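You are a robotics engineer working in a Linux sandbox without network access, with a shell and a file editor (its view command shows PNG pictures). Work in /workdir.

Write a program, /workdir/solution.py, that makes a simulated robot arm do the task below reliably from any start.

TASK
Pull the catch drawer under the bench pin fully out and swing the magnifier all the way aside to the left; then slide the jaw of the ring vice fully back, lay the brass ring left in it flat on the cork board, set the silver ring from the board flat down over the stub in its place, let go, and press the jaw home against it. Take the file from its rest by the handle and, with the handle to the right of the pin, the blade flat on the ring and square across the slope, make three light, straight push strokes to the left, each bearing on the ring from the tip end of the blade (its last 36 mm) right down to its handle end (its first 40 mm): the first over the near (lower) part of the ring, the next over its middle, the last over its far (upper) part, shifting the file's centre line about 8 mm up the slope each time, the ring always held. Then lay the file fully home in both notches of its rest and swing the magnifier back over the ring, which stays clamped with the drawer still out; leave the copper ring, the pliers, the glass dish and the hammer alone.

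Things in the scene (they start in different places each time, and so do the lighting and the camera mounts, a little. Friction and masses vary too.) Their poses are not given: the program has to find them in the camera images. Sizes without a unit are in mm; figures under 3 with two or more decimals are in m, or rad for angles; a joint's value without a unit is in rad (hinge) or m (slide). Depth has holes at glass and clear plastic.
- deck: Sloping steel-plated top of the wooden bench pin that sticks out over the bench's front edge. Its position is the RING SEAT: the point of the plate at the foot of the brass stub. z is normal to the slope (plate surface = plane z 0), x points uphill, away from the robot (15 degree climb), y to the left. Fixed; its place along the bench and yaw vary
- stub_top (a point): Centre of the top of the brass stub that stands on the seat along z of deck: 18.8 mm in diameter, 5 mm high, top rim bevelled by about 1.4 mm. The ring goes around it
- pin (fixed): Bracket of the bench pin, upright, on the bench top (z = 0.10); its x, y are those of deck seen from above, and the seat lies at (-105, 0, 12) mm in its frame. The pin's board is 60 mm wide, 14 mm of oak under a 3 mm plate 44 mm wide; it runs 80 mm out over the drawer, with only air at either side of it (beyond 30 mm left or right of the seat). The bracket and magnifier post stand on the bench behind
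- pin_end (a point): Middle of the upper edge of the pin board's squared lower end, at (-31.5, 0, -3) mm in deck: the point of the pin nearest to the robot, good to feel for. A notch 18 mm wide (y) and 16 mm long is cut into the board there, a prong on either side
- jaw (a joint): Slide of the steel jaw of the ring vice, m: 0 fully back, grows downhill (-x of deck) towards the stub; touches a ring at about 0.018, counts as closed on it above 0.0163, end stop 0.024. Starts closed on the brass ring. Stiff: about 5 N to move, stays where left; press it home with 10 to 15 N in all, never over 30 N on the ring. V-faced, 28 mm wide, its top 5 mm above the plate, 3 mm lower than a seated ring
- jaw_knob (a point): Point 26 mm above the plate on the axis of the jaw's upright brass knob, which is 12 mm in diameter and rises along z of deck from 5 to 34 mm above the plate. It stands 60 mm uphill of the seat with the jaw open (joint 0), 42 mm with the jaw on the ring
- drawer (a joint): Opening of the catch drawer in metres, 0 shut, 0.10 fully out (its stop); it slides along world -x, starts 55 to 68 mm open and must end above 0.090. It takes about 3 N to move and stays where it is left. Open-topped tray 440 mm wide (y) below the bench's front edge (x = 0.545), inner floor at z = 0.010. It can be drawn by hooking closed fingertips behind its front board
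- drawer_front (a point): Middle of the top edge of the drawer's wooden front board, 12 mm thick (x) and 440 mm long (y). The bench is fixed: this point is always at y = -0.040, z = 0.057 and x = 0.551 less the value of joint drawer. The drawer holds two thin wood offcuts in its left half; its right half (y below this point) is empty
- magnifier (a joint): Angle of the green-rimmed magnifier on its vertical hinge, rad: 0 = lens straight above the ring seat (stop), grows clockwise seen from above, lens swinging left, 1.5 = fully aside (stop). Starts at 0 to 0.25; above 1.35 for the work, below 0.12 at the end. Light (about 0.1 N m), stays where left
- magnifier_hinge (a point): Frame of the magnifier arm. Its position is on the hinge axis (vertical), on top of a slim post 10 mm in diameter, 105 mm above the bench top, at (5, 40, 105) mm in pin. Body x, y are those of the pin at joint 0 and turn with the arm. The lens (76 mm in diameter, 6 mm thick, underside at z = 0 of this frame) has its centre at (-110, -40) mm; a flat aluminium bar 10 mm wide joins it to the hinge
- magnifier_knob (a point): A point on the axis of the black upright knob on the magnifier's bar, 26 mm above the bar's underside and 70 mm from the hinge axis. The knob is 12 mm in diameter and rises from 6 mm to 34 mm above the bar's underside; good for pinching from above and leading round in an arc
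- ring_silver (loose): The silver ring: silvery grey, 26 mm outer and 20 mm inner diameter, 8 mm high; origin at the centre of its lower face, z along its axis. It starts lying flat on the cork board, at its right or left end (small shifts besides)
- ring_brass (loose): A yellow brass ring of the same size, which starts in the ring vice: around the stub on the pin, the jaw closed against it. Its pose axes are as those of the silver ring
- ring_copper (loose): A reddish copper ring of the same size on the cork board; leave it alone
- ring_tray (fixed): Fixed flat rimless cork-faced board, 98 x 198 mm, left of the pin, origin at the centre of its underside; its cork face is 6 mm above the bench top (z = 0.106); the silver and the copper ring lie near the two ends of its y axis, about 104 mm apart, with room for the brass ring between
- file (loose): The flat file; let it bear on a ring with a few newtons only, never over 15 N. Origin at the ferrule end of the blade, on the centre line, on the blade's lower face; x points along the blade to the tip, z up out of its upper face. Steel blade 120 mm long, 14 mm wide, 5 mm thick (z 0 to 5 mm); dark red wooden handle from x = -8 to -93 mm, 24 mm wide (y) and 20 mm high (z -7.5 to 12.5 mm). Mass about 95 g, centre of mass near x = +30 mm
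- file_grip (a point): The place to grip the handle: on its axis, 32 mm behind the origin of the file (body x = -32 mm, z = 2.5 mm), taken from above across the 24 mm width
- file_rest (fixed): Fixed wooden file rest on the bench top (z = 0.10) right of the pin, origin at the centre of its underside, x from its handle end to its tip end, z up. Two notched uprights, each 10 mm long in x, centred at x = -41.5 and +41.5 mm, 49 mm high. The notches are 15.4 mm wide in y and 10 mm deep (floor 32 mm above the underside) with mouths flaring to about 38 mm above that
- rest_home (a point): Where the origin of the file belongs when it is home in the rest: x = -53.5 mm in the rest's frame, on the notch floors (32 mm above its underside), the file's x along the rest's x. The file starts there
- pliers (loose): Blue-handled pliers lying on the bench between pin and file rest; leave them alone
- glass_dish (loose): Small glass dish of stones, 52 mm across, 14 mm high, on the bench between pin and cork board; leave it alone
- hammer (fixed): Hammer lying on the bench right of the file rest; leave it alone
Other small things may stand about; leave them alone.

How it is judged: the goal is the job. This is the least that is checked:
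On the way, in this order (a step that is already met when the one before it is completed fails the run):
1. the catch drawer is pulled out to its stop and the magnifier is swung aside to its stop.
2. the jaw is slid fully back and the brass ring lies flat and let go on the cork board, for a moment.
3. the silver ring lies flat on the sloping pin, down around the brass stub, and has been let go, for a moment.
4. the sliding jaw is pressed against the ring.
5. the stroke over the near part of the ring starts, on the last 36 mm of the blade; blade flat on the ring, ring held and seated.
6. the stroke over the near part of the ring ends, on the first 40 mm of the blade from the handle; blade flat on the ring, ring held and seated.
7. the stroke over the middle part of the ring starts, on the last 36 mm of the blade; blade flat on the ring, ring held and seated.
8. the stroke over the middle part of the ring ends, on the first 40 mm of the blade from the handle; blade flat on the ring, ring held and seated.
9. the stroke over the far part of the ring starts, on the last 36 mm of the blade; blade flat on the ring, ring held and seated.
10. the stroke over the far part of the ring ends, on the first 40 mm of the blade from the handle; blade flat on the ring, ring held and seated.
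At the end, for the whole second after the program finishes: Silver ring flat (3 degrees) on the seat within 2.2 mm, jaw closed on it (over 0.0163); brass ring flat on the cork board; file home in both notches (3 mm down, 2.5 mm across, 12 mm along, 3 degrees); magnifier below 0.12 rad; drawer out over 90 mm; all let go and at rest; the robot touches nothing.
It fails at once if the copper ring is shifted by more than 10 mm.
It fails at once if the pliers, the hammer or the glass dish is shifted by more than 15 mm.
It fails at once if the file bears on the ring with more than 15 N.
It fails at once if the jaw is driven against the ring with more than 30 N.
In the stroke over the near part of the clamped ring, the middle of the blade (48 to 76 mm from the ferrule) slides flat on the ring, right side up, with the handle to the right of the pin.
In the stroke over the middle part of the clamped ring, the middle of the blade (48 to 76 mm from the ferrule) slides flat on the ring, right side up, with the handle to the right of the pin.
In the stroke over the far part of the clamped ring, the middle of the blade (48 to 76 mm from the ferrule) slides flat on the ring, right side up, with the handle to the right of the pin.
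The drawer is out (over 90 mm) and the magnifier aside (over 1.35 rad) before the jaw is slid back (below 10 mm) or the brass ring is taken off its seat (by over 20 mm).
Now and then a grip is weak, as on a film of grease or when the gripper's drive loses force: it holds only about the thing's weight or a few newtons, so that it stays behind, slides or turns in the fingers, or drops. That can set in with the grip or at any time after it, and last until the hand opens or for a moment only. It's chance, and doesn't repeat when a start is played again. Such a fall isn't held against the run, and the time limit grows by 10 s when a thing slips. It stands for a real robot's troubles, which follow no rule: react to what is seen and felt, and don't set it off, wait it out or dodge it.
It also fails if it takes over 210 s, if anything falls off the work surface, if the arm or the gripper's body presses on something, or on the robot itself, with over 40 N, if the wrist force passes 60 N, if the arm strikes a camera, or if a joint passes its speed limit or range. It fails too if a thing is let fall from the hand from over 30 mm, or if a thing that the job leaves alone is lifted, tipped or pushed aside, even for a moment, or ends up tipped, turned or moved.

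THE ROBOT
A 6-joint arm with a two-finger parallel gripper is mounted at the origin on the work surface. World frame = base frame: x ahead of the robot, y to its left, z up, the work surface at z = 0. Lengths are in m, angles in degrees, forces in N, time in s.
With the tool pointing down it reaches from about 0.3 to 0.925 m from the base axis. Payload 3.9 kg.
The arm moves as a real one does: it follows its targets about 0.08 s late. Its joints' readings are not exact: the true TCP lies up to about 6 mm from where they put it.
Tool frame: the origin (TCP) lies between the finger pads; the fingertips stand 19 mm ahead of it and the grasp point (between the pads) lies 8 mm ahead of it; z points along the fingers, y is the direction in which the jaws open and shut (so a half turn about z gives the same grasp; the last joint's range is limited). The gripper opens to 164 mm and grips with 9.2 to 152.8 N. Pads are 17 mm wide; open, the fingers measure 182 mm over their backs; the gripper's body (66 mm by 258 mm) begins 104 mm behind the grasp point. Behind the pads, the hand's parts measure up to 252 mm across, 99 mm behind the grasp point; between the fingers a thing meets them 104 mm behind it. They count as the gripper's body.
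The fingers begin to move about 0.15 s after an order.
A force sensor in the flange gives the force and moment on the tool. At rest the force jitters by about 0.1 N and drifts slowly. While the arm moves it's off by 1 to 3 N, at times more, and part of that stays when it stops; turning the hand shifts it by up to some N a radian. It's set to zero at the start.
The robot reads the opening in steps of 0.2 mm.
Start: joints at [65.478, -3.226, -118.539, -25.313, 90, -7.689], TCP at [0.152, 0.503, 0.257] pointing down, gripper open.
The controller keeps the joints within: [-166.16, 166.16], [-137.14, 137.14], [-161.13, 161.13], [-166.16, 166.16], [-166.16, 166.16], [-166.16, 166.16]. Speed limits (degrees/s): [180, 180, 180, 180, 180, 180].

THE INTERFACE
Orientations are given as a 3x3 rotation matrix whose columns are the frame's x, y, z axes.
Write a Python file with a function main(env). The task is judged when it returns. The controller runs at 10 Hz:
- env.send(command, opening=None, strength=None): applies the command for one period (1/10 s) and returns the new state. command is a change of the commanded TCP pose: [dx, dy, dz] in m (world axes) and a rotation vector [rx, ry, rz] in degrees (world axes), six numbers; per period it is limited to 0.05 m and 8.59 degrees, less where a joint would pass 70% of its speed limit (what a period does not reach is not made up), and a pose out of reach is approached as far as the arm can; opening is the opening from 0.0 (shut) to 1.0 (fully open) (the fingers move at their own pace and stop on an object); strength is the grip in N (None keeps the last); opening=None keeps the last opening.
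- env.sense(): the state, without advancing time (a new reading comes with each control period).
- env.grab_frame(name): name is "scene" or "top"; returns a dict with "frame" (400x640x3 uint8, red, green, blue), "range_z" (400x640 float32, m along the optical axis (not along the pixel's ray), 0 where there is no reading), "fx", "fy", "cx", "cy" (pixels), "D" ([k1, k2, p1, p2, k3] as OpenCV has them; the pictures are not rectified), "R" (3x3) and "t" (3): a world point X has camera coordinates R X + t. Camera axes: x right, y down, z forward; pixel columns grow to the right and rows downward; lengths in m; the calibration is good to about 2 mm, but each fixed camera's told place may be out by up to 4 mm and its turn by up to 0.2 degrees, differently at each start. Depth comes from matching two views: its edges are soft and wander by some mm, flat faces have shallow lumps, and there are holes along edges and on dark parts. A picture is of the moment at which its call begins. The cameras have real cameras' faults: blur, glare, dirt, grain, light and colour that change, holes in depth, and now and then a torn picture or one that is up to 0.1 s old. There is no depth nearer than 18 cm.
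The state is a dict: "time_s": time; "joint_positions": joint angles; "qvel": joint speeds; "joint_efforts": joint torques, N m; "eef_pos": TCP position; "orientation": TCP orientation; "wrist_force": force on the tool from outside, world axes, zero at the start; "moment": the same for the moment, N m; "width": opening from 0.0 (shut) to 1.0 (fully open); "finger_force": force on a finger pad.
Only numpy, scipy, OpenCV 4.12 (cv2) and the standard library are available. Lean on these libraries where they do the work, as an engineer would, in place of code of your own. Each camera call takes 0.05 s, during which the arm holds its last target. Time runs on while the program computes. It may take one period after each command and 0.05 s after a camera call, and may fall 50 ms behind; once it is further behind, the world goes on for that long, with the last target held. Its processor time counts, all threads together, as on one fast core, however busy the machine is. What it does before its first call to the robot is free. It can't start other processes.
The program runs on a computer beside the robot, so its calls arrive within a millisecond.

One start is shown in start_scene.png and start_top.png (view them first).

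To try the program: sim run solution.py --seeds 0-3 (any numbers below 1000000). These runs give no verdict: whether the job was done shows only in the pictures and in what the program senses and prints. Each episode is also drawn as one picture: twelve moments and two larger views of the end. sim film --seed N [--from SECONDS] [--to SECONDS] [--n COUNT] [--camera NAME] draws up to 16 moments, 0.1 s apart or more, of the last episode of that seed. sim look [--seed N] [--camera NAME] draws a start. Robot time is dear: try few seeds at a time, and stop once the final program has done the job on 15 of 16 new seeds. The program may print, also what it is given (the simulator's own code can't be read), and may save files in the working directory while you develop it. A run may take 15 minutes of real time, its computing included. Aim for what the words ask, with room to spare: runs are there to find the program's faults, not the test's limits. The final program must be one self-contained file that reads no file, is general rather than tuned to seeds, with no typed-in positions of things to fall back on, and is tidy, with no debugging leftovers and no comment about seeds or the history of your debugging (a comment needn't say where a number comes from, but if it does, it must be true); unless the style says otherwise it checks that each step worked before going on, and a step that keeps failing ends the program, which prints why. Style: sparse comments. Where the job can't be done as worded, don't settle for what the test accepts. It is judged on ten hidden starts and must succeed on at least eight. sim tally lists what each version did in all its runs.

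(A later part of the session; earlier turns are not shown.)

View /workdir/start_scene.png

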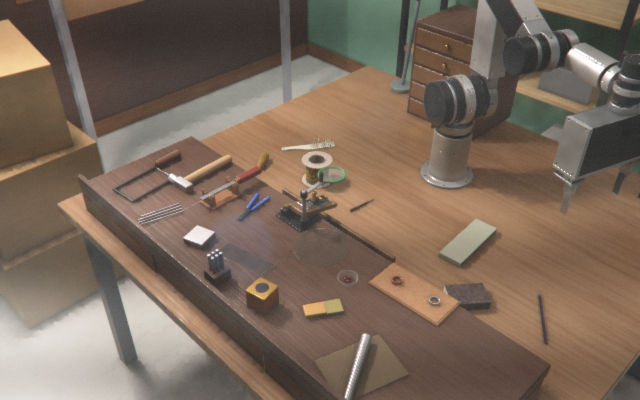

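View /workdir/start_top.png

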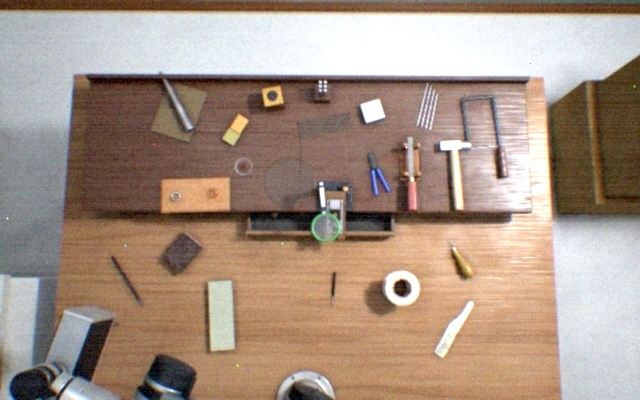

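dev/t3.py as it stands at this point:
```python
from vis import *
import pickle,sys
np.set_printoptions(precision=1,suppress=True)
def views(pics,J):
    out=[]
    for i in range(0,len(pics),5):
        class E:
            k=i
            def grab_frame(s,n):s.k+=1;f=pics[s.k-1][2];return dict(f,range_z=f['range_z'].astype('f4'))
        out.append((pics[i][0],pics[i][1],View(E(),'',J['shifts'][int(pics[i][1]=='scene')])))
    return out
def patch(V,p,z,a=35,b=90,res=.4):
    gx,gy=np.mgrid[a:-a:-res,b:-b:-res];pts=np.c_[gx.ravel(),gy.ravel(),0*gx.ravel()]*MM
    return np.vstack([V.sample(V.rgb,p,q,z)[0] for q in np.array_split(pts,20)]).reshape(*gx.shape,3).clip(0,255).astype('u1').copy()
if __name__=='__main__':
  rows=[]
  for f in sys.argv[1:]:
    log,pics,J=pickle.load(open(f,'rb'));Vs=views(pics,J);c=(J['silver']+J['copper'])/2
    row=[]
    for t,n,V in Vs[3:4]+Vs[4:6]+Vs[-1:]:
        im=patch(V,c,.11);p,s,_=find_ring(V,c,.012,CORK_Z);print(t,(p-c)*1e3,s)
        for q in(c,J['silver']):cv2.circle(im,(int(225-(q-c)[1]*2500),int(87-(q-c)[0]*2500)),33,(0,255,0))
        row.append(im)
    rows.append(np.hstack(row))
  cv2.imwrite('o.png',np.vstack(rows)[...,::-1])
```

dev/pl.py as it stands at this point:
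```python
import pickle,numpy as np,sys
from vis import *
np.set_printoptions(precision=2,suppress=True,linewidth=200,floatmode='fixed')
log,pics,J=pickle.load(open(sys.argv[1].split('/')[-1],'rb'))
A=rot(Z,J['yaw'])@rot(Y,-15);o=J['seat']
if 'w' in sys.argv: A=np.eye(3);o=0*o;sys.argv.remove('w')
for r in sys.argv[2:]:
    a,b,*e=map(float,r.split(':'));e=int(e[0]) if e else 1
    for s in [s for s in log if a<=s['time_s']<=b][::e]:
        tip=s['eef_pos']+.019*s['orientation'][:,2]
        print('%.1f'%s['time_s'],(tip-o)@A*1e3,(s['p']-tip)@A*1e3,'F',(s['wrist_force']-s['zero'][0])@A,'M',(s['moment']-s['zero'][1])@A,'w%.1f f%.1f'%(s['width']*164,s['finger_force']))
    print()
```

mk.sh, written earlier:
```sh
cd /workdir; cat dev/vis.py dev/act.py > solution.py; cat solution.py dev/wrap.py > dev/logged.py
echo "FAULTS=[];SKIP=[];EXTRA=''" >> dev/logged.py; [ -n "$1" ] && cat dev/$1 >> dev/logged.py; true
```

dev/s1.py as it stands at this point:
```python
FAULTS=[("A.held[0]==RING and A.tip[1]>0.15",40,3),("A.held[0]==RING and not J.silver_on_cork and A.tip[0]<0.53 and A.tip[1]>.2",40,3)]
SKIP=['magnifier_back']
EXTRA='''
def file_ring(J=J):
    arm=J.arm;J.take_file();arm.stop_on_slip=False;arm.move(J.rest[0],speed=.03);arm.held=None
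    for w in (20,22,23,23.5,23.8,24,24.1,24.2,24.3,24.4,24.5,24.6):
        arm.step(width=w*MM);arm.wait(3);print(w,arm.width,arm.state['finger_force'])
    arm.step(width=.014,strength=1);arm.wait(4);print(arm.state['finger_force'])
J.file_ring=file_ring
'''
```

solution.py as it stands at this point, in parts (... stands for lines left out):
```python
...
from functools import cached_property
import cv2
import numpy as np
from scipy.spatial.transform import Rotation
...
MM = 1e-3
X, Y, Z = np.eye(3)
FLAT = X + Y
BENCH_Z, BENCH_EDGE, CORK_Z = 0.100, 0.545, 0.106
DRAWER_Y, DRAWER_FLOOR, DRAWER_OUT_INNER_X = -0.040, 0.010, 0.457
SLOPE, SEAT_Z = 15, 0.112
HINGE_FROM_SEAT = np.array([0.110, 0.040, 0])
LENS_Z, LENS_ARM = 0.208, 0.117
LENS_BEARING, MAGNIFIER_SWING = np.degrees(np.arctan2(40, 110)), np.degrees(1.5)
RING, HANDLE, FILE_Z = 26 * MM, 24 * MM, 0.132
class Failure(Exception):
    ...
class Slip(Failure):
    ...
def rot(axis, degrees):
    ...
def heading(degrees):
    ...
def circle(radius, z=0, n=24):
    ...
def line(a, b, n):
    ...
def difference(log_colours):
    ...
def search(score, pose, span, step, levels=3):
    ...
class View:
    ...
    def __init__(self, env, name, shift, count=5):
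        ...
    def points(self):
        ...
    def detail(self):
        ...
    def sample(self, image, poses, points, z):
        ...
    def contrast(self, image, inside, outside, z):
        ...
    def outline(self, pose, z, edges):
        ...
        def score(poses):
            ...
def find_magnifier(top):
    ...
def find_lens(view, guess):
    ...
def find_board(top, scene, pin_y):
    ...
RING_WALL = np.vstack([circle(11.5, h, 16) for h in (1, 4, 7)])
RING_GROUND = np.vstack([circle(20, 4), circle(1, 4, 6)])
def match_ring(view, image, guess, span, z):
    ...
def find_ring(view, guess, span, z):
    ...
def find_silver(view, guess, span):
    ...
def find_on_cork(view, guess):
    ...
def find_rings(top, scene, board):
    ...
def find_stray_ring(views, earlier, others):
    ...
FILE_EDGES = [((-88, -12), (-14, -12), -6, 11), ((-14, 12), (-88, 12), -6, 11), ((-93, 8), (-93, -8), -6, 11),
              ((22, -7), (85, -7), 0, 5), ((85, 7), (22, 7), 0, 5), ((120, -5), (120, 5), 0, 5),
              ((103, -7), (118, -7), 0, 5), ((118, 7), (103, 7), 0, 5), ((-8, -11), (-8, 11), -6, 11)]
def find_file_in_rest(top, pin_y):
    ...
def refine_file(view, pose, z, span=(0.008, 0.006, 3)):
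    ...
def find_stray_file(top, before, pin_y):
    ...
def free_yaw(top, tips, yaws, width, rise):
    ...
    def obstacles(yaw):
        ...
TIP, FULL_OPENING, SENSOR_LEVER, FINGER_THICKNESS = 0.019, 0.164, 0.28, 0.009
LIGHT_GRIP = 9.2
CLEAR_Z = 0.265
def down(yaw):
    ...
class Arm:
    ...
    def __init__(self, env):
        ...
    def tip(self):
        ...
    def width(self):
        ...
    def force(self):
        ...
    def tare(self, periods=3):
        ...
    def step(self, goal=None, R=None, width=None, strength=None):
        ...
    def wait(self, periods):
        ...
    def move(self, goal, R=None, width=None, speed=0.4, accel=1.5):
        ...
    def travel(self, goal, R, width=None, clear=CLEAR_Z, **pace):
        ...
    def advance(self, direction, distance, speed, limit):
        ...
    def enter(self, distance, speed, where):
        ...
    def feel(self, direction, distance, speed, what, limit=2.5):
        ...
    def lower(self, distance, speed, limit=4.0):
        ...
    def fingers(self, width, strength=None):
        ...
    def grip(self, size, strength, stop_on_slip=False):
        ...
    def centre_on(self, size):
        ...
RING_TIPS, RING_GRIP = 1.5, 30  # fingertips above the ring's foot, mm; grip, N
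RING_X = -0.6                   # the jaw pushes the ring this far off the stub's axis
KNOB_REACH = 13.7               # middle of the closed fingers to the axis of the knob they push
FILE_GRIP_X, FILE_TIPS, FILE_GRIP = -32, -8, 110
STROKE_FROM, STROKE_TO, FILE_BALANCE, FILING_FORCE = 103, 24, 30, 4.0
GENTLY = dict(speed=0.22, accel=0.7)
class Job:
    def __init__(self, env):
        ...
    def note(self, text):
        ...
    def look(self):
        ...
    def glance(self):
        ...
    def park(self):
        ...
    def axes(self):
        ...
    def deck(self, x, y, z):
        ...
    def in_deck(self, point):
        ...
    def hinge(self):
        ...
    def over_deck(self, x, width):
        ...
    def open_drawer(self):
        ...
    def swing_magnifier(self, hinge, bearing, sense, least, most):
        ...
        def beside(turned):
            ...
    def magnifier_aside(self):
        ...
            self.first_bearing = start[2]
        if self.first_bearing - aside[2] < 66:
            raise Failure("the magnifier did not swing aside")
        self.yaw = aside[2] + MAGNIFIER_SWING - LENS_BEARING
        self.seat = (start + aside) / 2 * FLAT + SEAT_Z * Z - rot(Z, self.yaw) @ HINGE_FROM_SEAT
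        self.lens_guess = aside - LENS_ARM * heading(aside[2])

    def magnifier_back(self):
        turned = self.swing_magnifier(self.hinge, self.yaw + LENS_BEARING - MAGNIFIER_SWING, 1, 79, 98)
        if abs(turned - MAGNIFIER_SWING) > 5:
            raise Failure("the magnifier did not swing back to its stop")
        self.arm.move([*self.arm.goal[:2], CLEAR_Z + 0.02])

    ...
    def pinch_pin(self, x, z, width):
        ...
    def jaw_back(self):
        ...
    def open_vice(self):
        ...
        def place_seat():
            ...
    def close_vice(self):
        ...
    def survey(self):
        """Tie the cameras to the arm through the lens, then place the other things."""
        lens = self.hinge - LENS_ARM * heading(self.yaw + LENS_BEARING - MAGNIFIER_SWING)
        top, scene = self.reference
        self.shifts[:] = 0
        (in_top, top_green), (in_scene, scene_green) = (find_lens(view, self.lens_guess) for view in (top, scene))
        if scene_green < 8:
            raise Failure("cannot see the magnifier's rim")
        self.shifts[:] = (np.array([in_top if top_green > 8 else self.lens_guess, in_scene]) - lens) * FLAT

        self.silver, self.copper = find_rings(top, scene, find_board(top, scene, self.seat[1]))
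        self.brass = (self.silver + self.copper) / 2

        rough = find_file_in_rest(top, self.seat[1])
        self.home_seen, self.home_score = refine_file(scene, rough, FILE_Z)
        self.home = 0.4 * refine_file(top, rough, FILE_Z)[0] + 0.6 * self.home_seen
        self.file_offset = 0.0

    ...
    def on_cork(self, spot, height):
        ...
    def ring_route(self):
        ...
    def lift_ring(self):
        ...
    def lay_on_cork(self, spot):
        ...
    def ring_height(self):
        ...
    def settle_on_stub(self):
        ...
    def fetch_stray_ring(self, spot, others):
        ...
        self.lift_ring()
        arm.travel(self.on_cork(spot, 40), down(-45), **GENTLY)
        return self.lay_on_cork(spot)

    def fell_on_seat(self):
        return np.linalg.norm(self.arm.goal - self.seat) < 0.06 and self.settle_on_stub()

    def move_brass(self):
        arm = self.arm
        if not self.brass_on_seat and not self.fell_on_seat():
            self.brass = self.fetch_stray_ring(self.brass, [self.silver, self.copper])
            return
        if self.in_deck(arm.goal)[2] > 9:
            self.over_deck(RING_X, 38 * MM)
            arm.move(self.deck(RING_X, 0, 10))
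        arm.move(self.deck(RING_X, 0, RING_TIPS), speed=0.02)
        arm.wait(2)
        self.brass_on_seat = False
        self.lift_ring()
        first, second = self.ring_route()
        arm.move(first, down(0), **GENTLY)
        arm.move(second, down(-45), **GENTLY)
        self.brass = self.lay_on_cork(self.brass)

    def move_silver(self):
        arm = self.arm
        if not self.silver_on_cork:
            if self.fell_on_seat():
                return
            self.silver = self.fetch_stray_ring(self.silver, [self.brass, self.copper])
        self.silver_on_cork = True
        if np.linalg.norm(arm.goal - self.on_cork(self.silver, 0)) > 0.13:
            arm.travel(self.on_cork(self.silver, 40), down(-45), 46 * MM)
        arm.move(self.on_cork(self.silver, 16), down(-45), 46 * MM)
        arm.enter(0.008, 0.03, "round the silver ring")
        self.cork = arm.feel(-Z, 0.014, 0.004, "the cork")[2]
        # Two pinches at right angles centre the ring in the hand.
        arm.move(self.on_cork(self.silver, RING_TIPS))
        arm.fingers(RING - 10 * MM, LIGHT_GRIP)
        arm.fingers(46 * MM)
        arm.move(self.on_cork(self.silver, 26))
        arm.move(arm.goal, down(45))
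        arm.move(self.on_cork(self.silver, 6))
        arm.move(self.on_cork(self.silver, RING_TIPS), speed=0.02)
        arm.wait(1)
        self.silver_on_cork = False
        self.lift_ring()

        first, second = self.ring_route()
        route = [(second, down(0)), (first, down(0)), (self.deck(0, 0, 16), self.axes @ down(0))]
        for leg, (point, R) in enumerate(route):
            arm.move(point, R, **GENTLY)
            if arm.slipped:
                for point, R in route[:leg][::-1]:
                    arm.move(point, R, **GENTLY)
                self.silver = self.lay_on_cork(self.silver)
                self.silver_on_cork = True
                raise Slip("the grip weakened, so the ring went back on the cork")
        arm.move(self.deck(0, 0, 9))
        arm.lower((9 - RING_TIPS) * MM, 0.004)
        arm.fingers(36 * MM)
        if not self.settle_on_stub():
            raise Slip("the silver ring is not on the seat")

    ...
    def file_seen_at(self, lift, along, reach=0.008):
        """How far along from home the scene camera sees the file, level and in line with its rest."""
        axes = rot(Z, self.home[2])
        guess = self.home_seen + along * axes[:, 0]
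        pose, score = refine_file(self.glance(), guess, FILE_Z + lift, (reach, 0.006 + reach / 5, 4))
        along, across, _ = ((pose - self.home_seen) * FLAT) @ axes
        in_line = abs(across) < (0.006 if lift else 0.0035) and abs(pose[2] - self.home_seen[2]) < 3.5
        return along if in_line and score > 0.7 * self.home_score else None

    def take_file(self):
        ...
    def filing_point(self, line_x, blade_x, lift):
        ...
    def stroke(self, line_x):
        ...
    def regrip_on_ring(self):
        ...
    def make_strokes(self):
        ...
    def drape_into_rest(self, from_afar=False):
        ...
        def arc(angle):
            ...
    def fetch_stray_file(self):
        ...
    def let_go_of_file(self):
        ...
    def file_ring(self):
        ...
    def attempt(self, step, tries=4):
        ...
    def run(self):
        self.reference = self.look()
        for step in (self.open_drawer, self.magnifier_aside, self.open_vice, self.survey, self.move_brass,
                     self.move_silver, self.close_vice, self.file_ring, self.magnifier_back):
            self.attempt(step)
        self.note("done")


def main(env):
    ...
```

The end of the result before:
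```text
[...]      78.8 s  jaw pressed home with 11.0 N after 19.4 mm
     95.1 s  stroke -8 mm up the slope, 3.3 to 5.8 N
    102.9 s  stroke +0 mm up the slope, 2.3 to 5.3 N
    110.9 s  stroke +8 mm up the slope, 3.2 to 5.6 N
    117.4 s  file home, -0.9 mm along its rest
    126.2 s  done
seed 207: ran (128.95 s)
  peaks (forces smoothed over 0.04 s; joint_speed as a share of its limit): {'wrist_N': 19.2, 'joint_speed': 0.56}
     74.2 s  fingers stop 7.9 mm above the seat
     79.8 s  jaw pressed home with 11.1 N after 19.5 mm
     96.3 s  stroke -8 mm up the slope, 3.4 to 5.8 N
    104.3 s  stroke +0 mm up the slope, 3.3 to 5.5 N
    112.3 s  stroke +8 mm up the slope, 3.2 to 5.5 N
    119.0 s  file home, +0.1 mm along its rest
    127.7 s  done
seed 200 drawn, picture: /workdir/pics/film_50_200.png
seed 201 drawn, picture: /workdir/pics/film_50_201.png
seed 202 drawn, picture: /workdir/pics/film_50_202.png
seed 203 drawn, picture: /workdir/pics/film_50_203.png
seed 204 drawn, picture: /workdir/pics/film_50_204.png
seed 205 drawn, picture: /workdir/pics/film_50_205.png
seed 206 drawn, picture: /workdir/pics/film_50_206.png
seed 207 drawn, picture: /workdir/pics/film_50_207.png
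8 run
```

```bash
cd /workdir; sim film --seed 203 --from 82 --to 100 --n 16
```

View /workdir/pics/film_50_203.png

```text
picture: /workdir/pics/part_5_203.png
```

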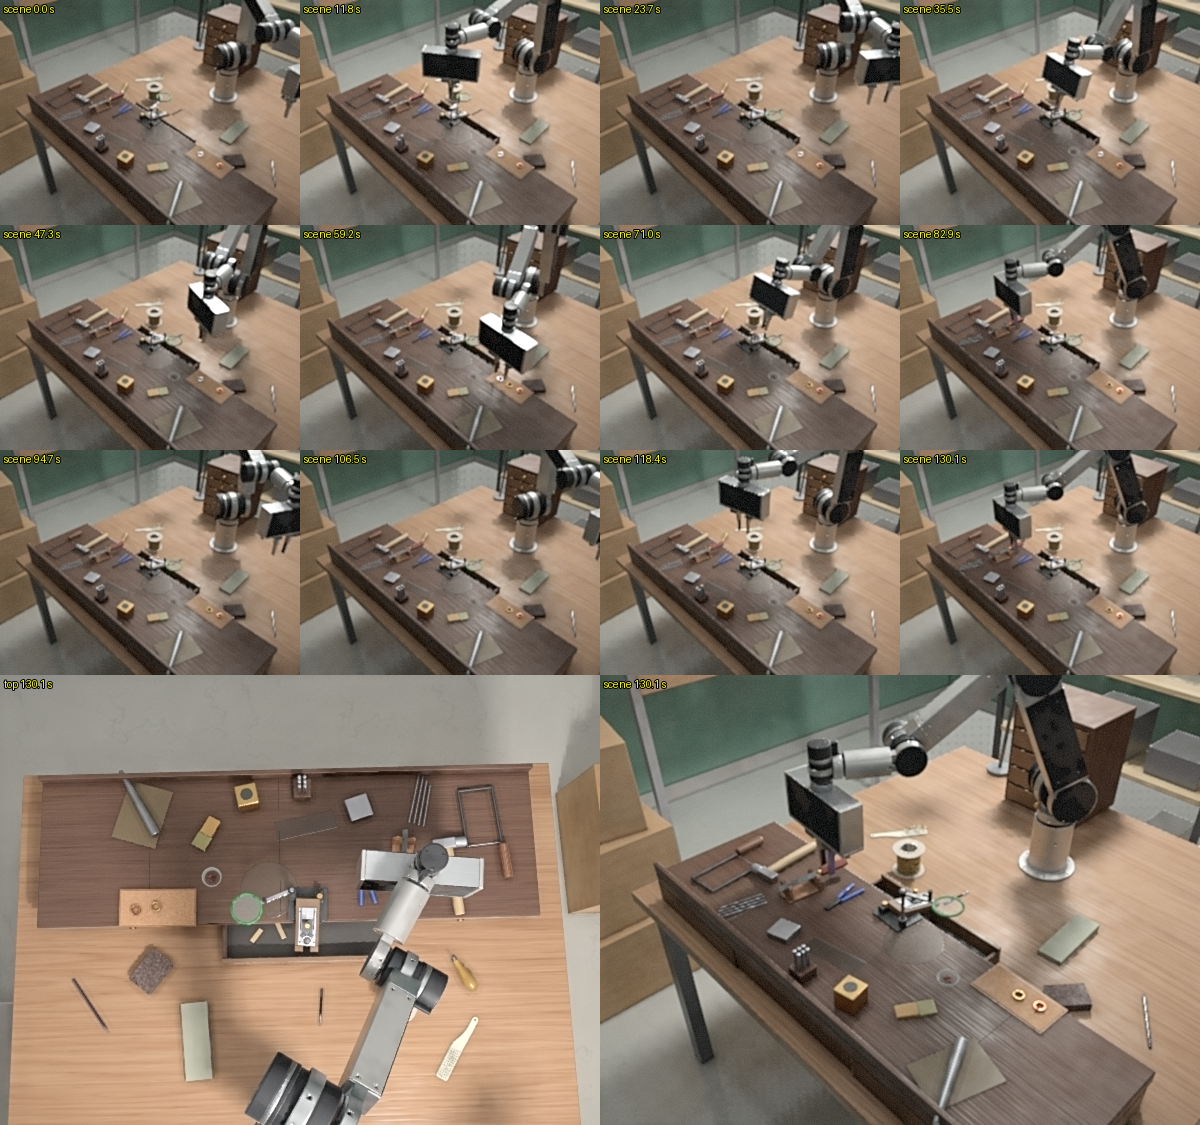

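View /workdir/pics/part_5_203.png

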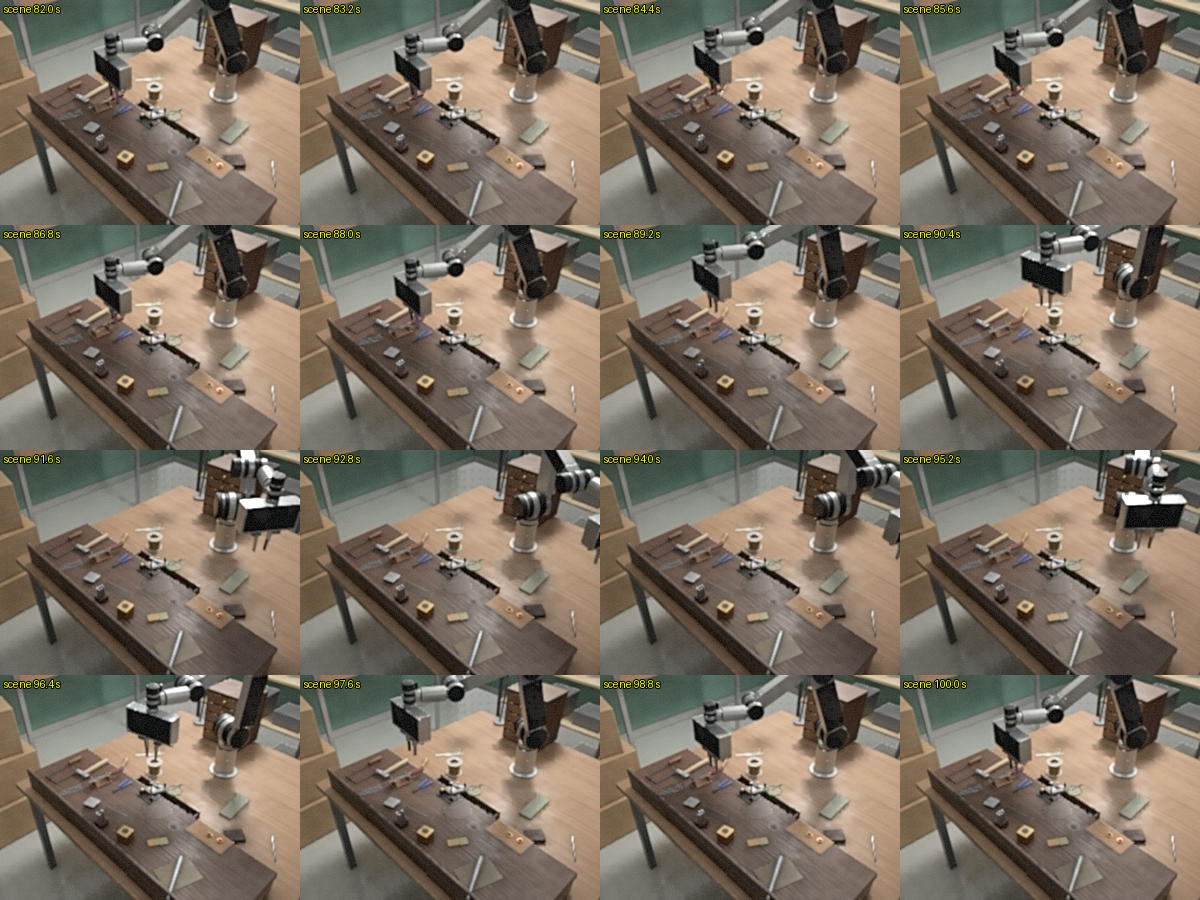

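```bash
cd /workdir/dev; cat > s6.py <<'E'
SKIP=['move_brass','move_silver','magnifier_back']
EXTRA='''
def file_ring(J=J):
    try: J.take_file()
    except Slip as e: print(e)
    J.drape_into_rest();J.let_go_of_file();print(J.file_in_rest);J.park();J.look()
J.file_ring=file_ring
J.close_vice=lambda J=J:J.over_deck(0,0.036)
'''
E
sh mk.sh s6.py; cd ..; sim run dev/logged.py --seeds 203 | tail -8; cd dev; cat > t9.py <<'E'
from t3 import *
for f in sys.argv[1:]:
  log,pics,J=pickle.load(open(f,'rb'));Vs=views(pics,J);ims=[]
  print(J['home']*[1e3,1e3,1],J['home_seen']*[1e3,1e3,1],J['home_score'],J['shifts']*1e3,find_file_in_rest(Vs[2][2],J['seat'][1])*[1e3,1e3,1])
  for t,n,V in Vs[2:]:
    tip=[s for s in log if s['time_s']<=t+.01][-1]['p'];z=FILE_Z+(.035 if abs(tip[2]-.158)<.005 else 0)
    p,s=refine_file(V,J['home_seen'],z,(.012,.012,4));print(t,n,z,p*[1e3,1e3,1],s)
    im=patch(V,J['home']+.013*heading(J['home'][2]),z+.003,125,40,.4);cv2.rectangle(im,(82,45),(118,345),(0,255,0));cv2.rectangle(im,(70,365),(130,577),(0,255,0));ims.append(im)
cv2.imwrite('o.png',np.hstack(ims)[...,::-1])
E
python3 t9.py $(ls -t log_*.pkl | head -1)
```

View /workdir/dev/o.png

```text
     44.1 s  file ring
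    the blade did not come up with the handle
    False
     58.1 s  skip
     58.1 s  done
    dev/log_29713364.pkl
seed 203 drawn, picture: /workdir/pics/film_51_203.png
1 run
[ 650.4 -289.7   -6.1] [ 648.6 -289.9   -6.6] 0.55567209672039 [[-1.2  2.  -0. ]
 [ 4.4 -7.7 -0. ]] [ 651.4 -287.5   -6. ]
22.1 top 0.132 [ 653.1 -289.4   -5.2] 0.8491783024596502
22.1 scene 0.132 [ 648.6 -289.9   -6.6] 0.55567209672039
49.4 scene 0.167 [ 651.8 -291.7   -6.6] 0.36229194179653157
53.95 scene 0.132 [ 649.7 -293.9   -6.3] 0.391472573918542
58.1 top 0.132 [ 652.9 -289.9   -5.8] 0.7909509327034916
58.1 scene 0.132 [ 648.6 -294.4   -5.8] 0.5240471151475811
```

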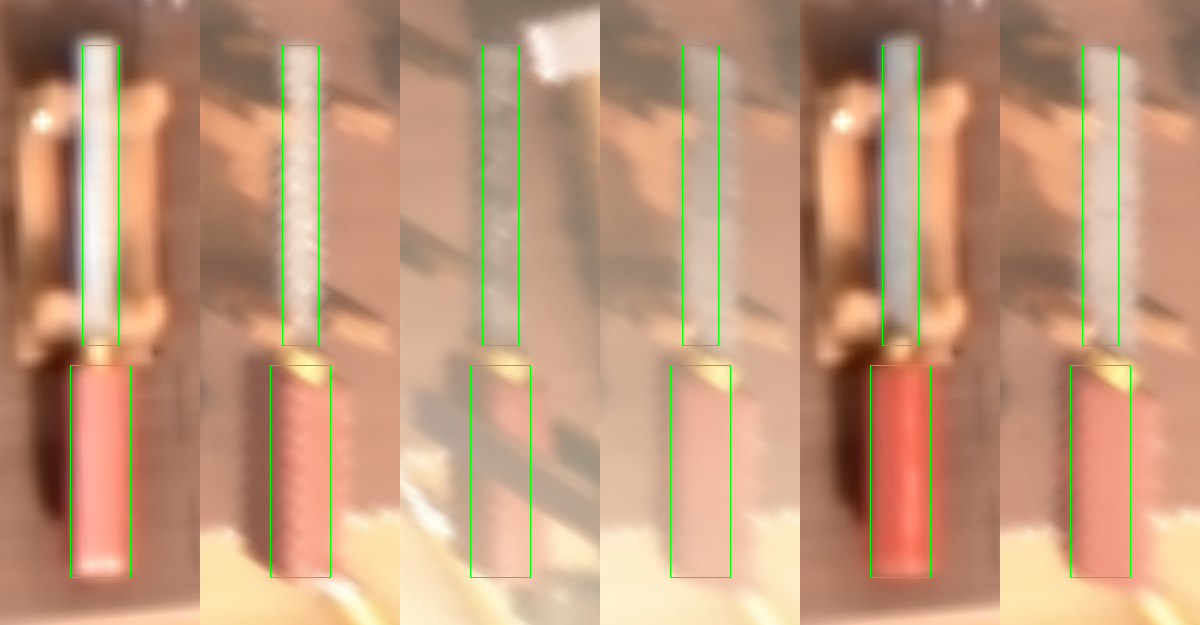

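```bash
cd /workdir/dev; python3 pl.py log_29713364.pkl w 47.3:53.2 | cut -c1-150
```

```text
47.3 [ 618.47 -286.26  123.46] [ 0.10 -0.07  0.10] F [0.04 0.03 0.27] M [ 0.00 -0.01 -0.01] w46.0 f0.0
47.4 [ 618.47 -286.26  123.46] [ 0.10 -0.07  0.10] F [-0.06 -0.09  0.29] M [-0.01 -0.01  0.00] w42.8 f0.0
47.5 [ 618.51 -286.15  123.44] [ 0.06 -0.17  0.12] F [-0.28  0.04  0.44] M [ 0.01 -0.01 -0.01] w29.8 f0.0
47.6 [ 618.77 -285.27  123.30] [-0.20 -1.05  0.27] F [-0.89  3.14  0.47] M [0.81 0.12 0.06] w24.0 f9.2
47.7 [ 618.78 -285.27  123.30] [-0.21 -1.06  0.26] F [-1.20  2.65  0.57] M [0.79 0.24 0.06] w24.0 f9.2
47.8 [ 618.78 -285.23  123.31] [-0.21 -1.10  0.26] F [-1.34  1.15  0.58] M [0.42 0.24 0.03] w24.0 f9.1
47.9 [ 618.87 -285.17  123.41] [-0.19 -0.09  0.15] F [-0.51  0.53 -0.52] M [0.15 0.08 0.03] w23.3 f109.7
48.0 [ 618.86 -285.17  123.46] [-0.18 -0.09  0.10] F [-0.20  0.08 -0.94] M [ 0.13 -0.10  0.03] w23.3 f109.7
48.1 [ 618.80 -285.14  123.51] [-0.12 -0.12  0.05] F [-0.22  0.34 -1.02] M [ 0.09 -0.06  0.02] w23.3 f109.7
48.2 [ 618.78 -285.13  123.60] [-0.10 -0.13 -0.04] F [-0.30  0.43 -1.00] M [ 0.05 -0.01  0.00] w23.3 f109.7
48.3 [ 618.81 -285.14  123.91] [-0.13 -0.12 -0.34] F [-0.42  0.74 -1.67] M [0.11 0.07 0.02] w23.3 f109.7
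48.4 [ 618.27 -284.88  124.65] [ 0.41 -0.38 -0.27] F [-0.16  0.30 -1.83] M [-0.01  0.08 -0.01] w23.3 f109.7
48.5 [ 618.01 -284.78  127.01] [ 0.67 -0.48 -0.40] F [-0.70  0.99 -2.61] M [-0.09  0.08 -0.02] w23.3 f109.7
48.6 [ 618.35 -284.98  131.05] [ 0.34 -0.28 -1.10] F [-0.93  0.44 -1.22] M [-0.01  0.04  0.01] w23.3 f109.7
48.7 [ 618.54 -285.08  135.59] [ 0.14 -0.18 -1.51] F [-0.01 -0.01 -1.96] M [-0.01  0.06 -0.00] w23.3 f109.7
48.8 [ 618.64 -285.13  140.36] [ 0.04 -0.13 -1.68] F [ 0.12  0.09 -0.88] M [-0.00  0.06 -0.00] w23.3 f109.7
48.9 [ 618.70 -285.17  145.16] [-0.01 -0.09 -1.71] F [ 0.45 -0.25 -1.34] M [-0.01  0.07 -0.01] w23.3 f109.7
49.0 [ 618.73 -285.21  149.63] [-0.05 -0.06 -1.59] F [ 0.06 -0.02 -1.66] M [-0.01  0.06 -0.01] w23.3 f109.7
49.1 [ 618.76 -285.21  153.53] [-0.07 -0.05 -1.36] F [ 0.13  0.10 -1.25] M [-0.01  0.07 -0.01] w23.3 f109.7
49.2 [ 618.77 -285.23  156.50] [-0.08 -0.03 -0.99] F [ 0.05 -0.33 -1.12] M [-0.00  0.05 -0.00] w23.3 f109.7
49.3 [ 618.77 -285.22  158.26] [-0.09 -0.05 -0.51] F [-0.21  0.71 -1.34] M [-0.04  0.06 -0.00] w23.3 f109.7
49.4 [ 618.71 -285.21  158.73] [-0.03 -0.05 -0.17] F [-0.14  0.61 -1.35] M [-0.04  0.07 -0.01] w23.3 f109.7
49.8 [ 618.74 -285.06  158.69] [-0.06 -0.20 -0.13] F [ 0.42  0.81 -2.00] M [-0.02  0.08 -0.01] w24.0 f9.2
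49.9 [ 618.75 -285.06  158.70] [-0.06 -0.20 -0.14] F [ 0.16  0.44 -2.09] M [-0.02  0.07 -0.01] w24.0 f9.2
50.0 [ 618.75 -285.06  158.72] [-0.07 -0.20 -0.16] F [ 0.26  0.13 -2.13] M [-0.04  0.08 -0.00] w24.0 f9.2
50.0 [ 618.75 -285.06  158.72] [-0.07 -0.20 -0.16] F [ 0.11  0.39 -2.23] M [-0.03  0.07 -0.01] w24.0 f9.2
50.1 [ 618.74 -285.05  158.70] [-0.06 -0.21 -0.14] F [ 0.27  0.44 -2.04] M [-0.03  0.07 -0.01] w24.0 f9.2
50.2 [ 618.83 -285.10  158.75] [-0.14 -0.16 -0.19] F [-0.22 -0.07 -0.16] M [0.03 0.05 0.01] w24.0 f9.2
50.4 [ 619.55 -285.53  158.46] [-0.87  0.27 -1.39] F [-0.10 -0.44  0.52] M [-0.02 -0.03  0.01] w24.0 f9.2
50.5 [ 619.30 -285.38  156.43] [-0.62  0.12 -0.87] F [0.04 0.10 0.14] M [ 0.01  0.02 -0.00] w24.0 f9.2
50.5 [ 619.05 -285.24  154.39] [-0.37 -0.02 -0.33] F [-0.61 -0.08  1.56] M [ 0.03 -0.02  0.01] w24.0 f9.2
50.6 [ 618.94 -285.17  152.60] [-0.26 -0.09 -0.03] F [-0.46 -0.16  0.78] M [ 0.01 -0.01  0.01] w24.0 f9.2
50.8 [ 618.87 -285.13  150.92] [-0.19 -0.13  0.14] F [-0.91  0.11  0.96] M [ 0.02 -0.03  0.01] w24.0 f9.2
50.9 [ 618.83 -285.11  149.33] [-0.15 -0.16  0.23] F [-0.03  0.65  1.33] M [ 0.01 -0.01  0.00] w24.0 f9.2
51.0 [ 618.81 -285.11  147.78] [-0.13 -0.15  0.29] F [-0.22 -0.07  1.14] M [ 0.03 -0.00 -0.00] w24.0 f9.2
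51.0 [ 618.79 -285.09  146.25] [-0.10 -0.17  0.31] F [-0.31  0.26  1.84] M [ 0.03 -0.03  0.00] w24.0 f9.2
51.1 [ 618.79 -285.08  144.74] [-0.11 -0.18  0.32] F [-0.43  0.31  1.45] M [ 0.02 -0.02  0.01] w24.0 f9.2
51.2 [ 618.88 -285.14  143.38] [-0.20 -0.12  0.19] F [-1.00 -0.19  2.58] M [ 0.03 -0.05  0.01] w24.0 f9.2
51.4 [ 618.92 -285.15  141.94] [-0.23 -0.11  0.12] F [-0.92 -0.12  2.15] M [ 0.02 -0.04  0.01] w24.0 f9.2
51.5 [ 618.86 -285.13  140.36] [-0.17 -0.13  0.21] F [-0.90 -0.19  1.72] M [ 0.02 -0.03  0.00] w24.0 f9.2
51.5 [ 618.82 -285.10  138.79] [-0.13 -0.16  0.27] F [-1.03 -0.18  1.80] M [-0.01 -0.02 -0.00] w24.0 f9.2
51.6 [ 618.80 -285.10  137.26] [-0.12 -0.16  0.30] F [-0.48 -0.20  1.15] M [-0.02  0.01 -0.01] w24.0 f9.2
51.8 [ 618.79 -285.08  135.74] [-0.11 -0.18  0.32] F [-1.04  0.07  1.53] M [-0.02 -0.00 -0.00] w24.0 f9.2
51.9 [ 618.78 -285.09  134.23] [-0.09 -0.17  0.33] F [-0.39  0.00  2.50] M [ 0.00 -0.01 -0.01] w24.0 f9.2
52.0 [ 618.78 -285.08  132.72] [-0.09 -0.18  0.34] F [-0.21 -0.50  2.19] M [ 0.01 -0.00 -0.02] w24.0 f9.2
52.0 [ 618.91 -285.15  131.45] [-0.23 -0.11  0.12] F [-1.89  0.87  4.85] M [0.11 0.30 0.01] w24.0 f9.2
52.1 [ 618.90 -285.15  129.99] [-0.21 -0.11  0.07] F [-1.74  0.11  4.63] M [0.06 0.14 0.00] w24.0 f9.2
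52.2 [ 618.89 -285.15  128.51] [-0.29 -0.08  0.05] F [-0.86 -0.09  4.63] M [-0.00 -0.01  0.01] w24.0 f9.2
52.4 [ 618.88 -285.14  126.99] [-0.30 -0.08  0.07] F [-0.47 -0.59  4.19] M [-0.03 -0.13  0.00] w24.0 f9.2
52.5 [ 618.88 -285.13  125.44] [-0.29 -0.09  0.12] F [ 0.19 -0.80  4.54] M [-0.06 -0.25  0.01] w24.0 f9.2
52.5 [ 618.87 -285.12  124.24] [-0.27 -0.11 -0.17] F [ 0.64 -0.05  4.36] M [-0.10 -0.35  0.00] w24.0 f9.2
52.6 [ 618.86 -285.11  123.84] [-0.21 -0.12 -0.28] F [ 0.93 -0.31  4.75] M [-0.09 -0.37 -0.00] w24.0 f9.2
52.8 [ 618.86 -285.13  123.84] [-0.21 -0.11 -0.28] F [ 0.68 -0.22  4.90] M [-0.09 -0.34 -0.01] w24.0 f9.2
52.9 [ 618.67 -285.01  123.58] [-0.02 -0.23 -0.01] F [-0.25 -0.25  1.98] M [ 0.01 -0.10  0.01] w27.1 f0.2
53.0 [ 618.50 -284.91  123.32] [ 0.16 -0.33  0.24] F [-0.44 -0.20  1.25] M [ 0.01 -0.08  0.01] w39.7 f0.0
53.0 [ 618.52 -284.92  123.35] [ 0.14 -0.32  0.21] F [-0.26 -0.33  1.98] M [ 0.01 -0.09  0.01] w43.5 f0.0
53.1 [ 618.51 -284.90  123.32] [ 0.15 -0.34  0.24] F [-0.51 -0.55  1.72] M [ 0.01 -0.09  0.00] w43.8 f0.0
```

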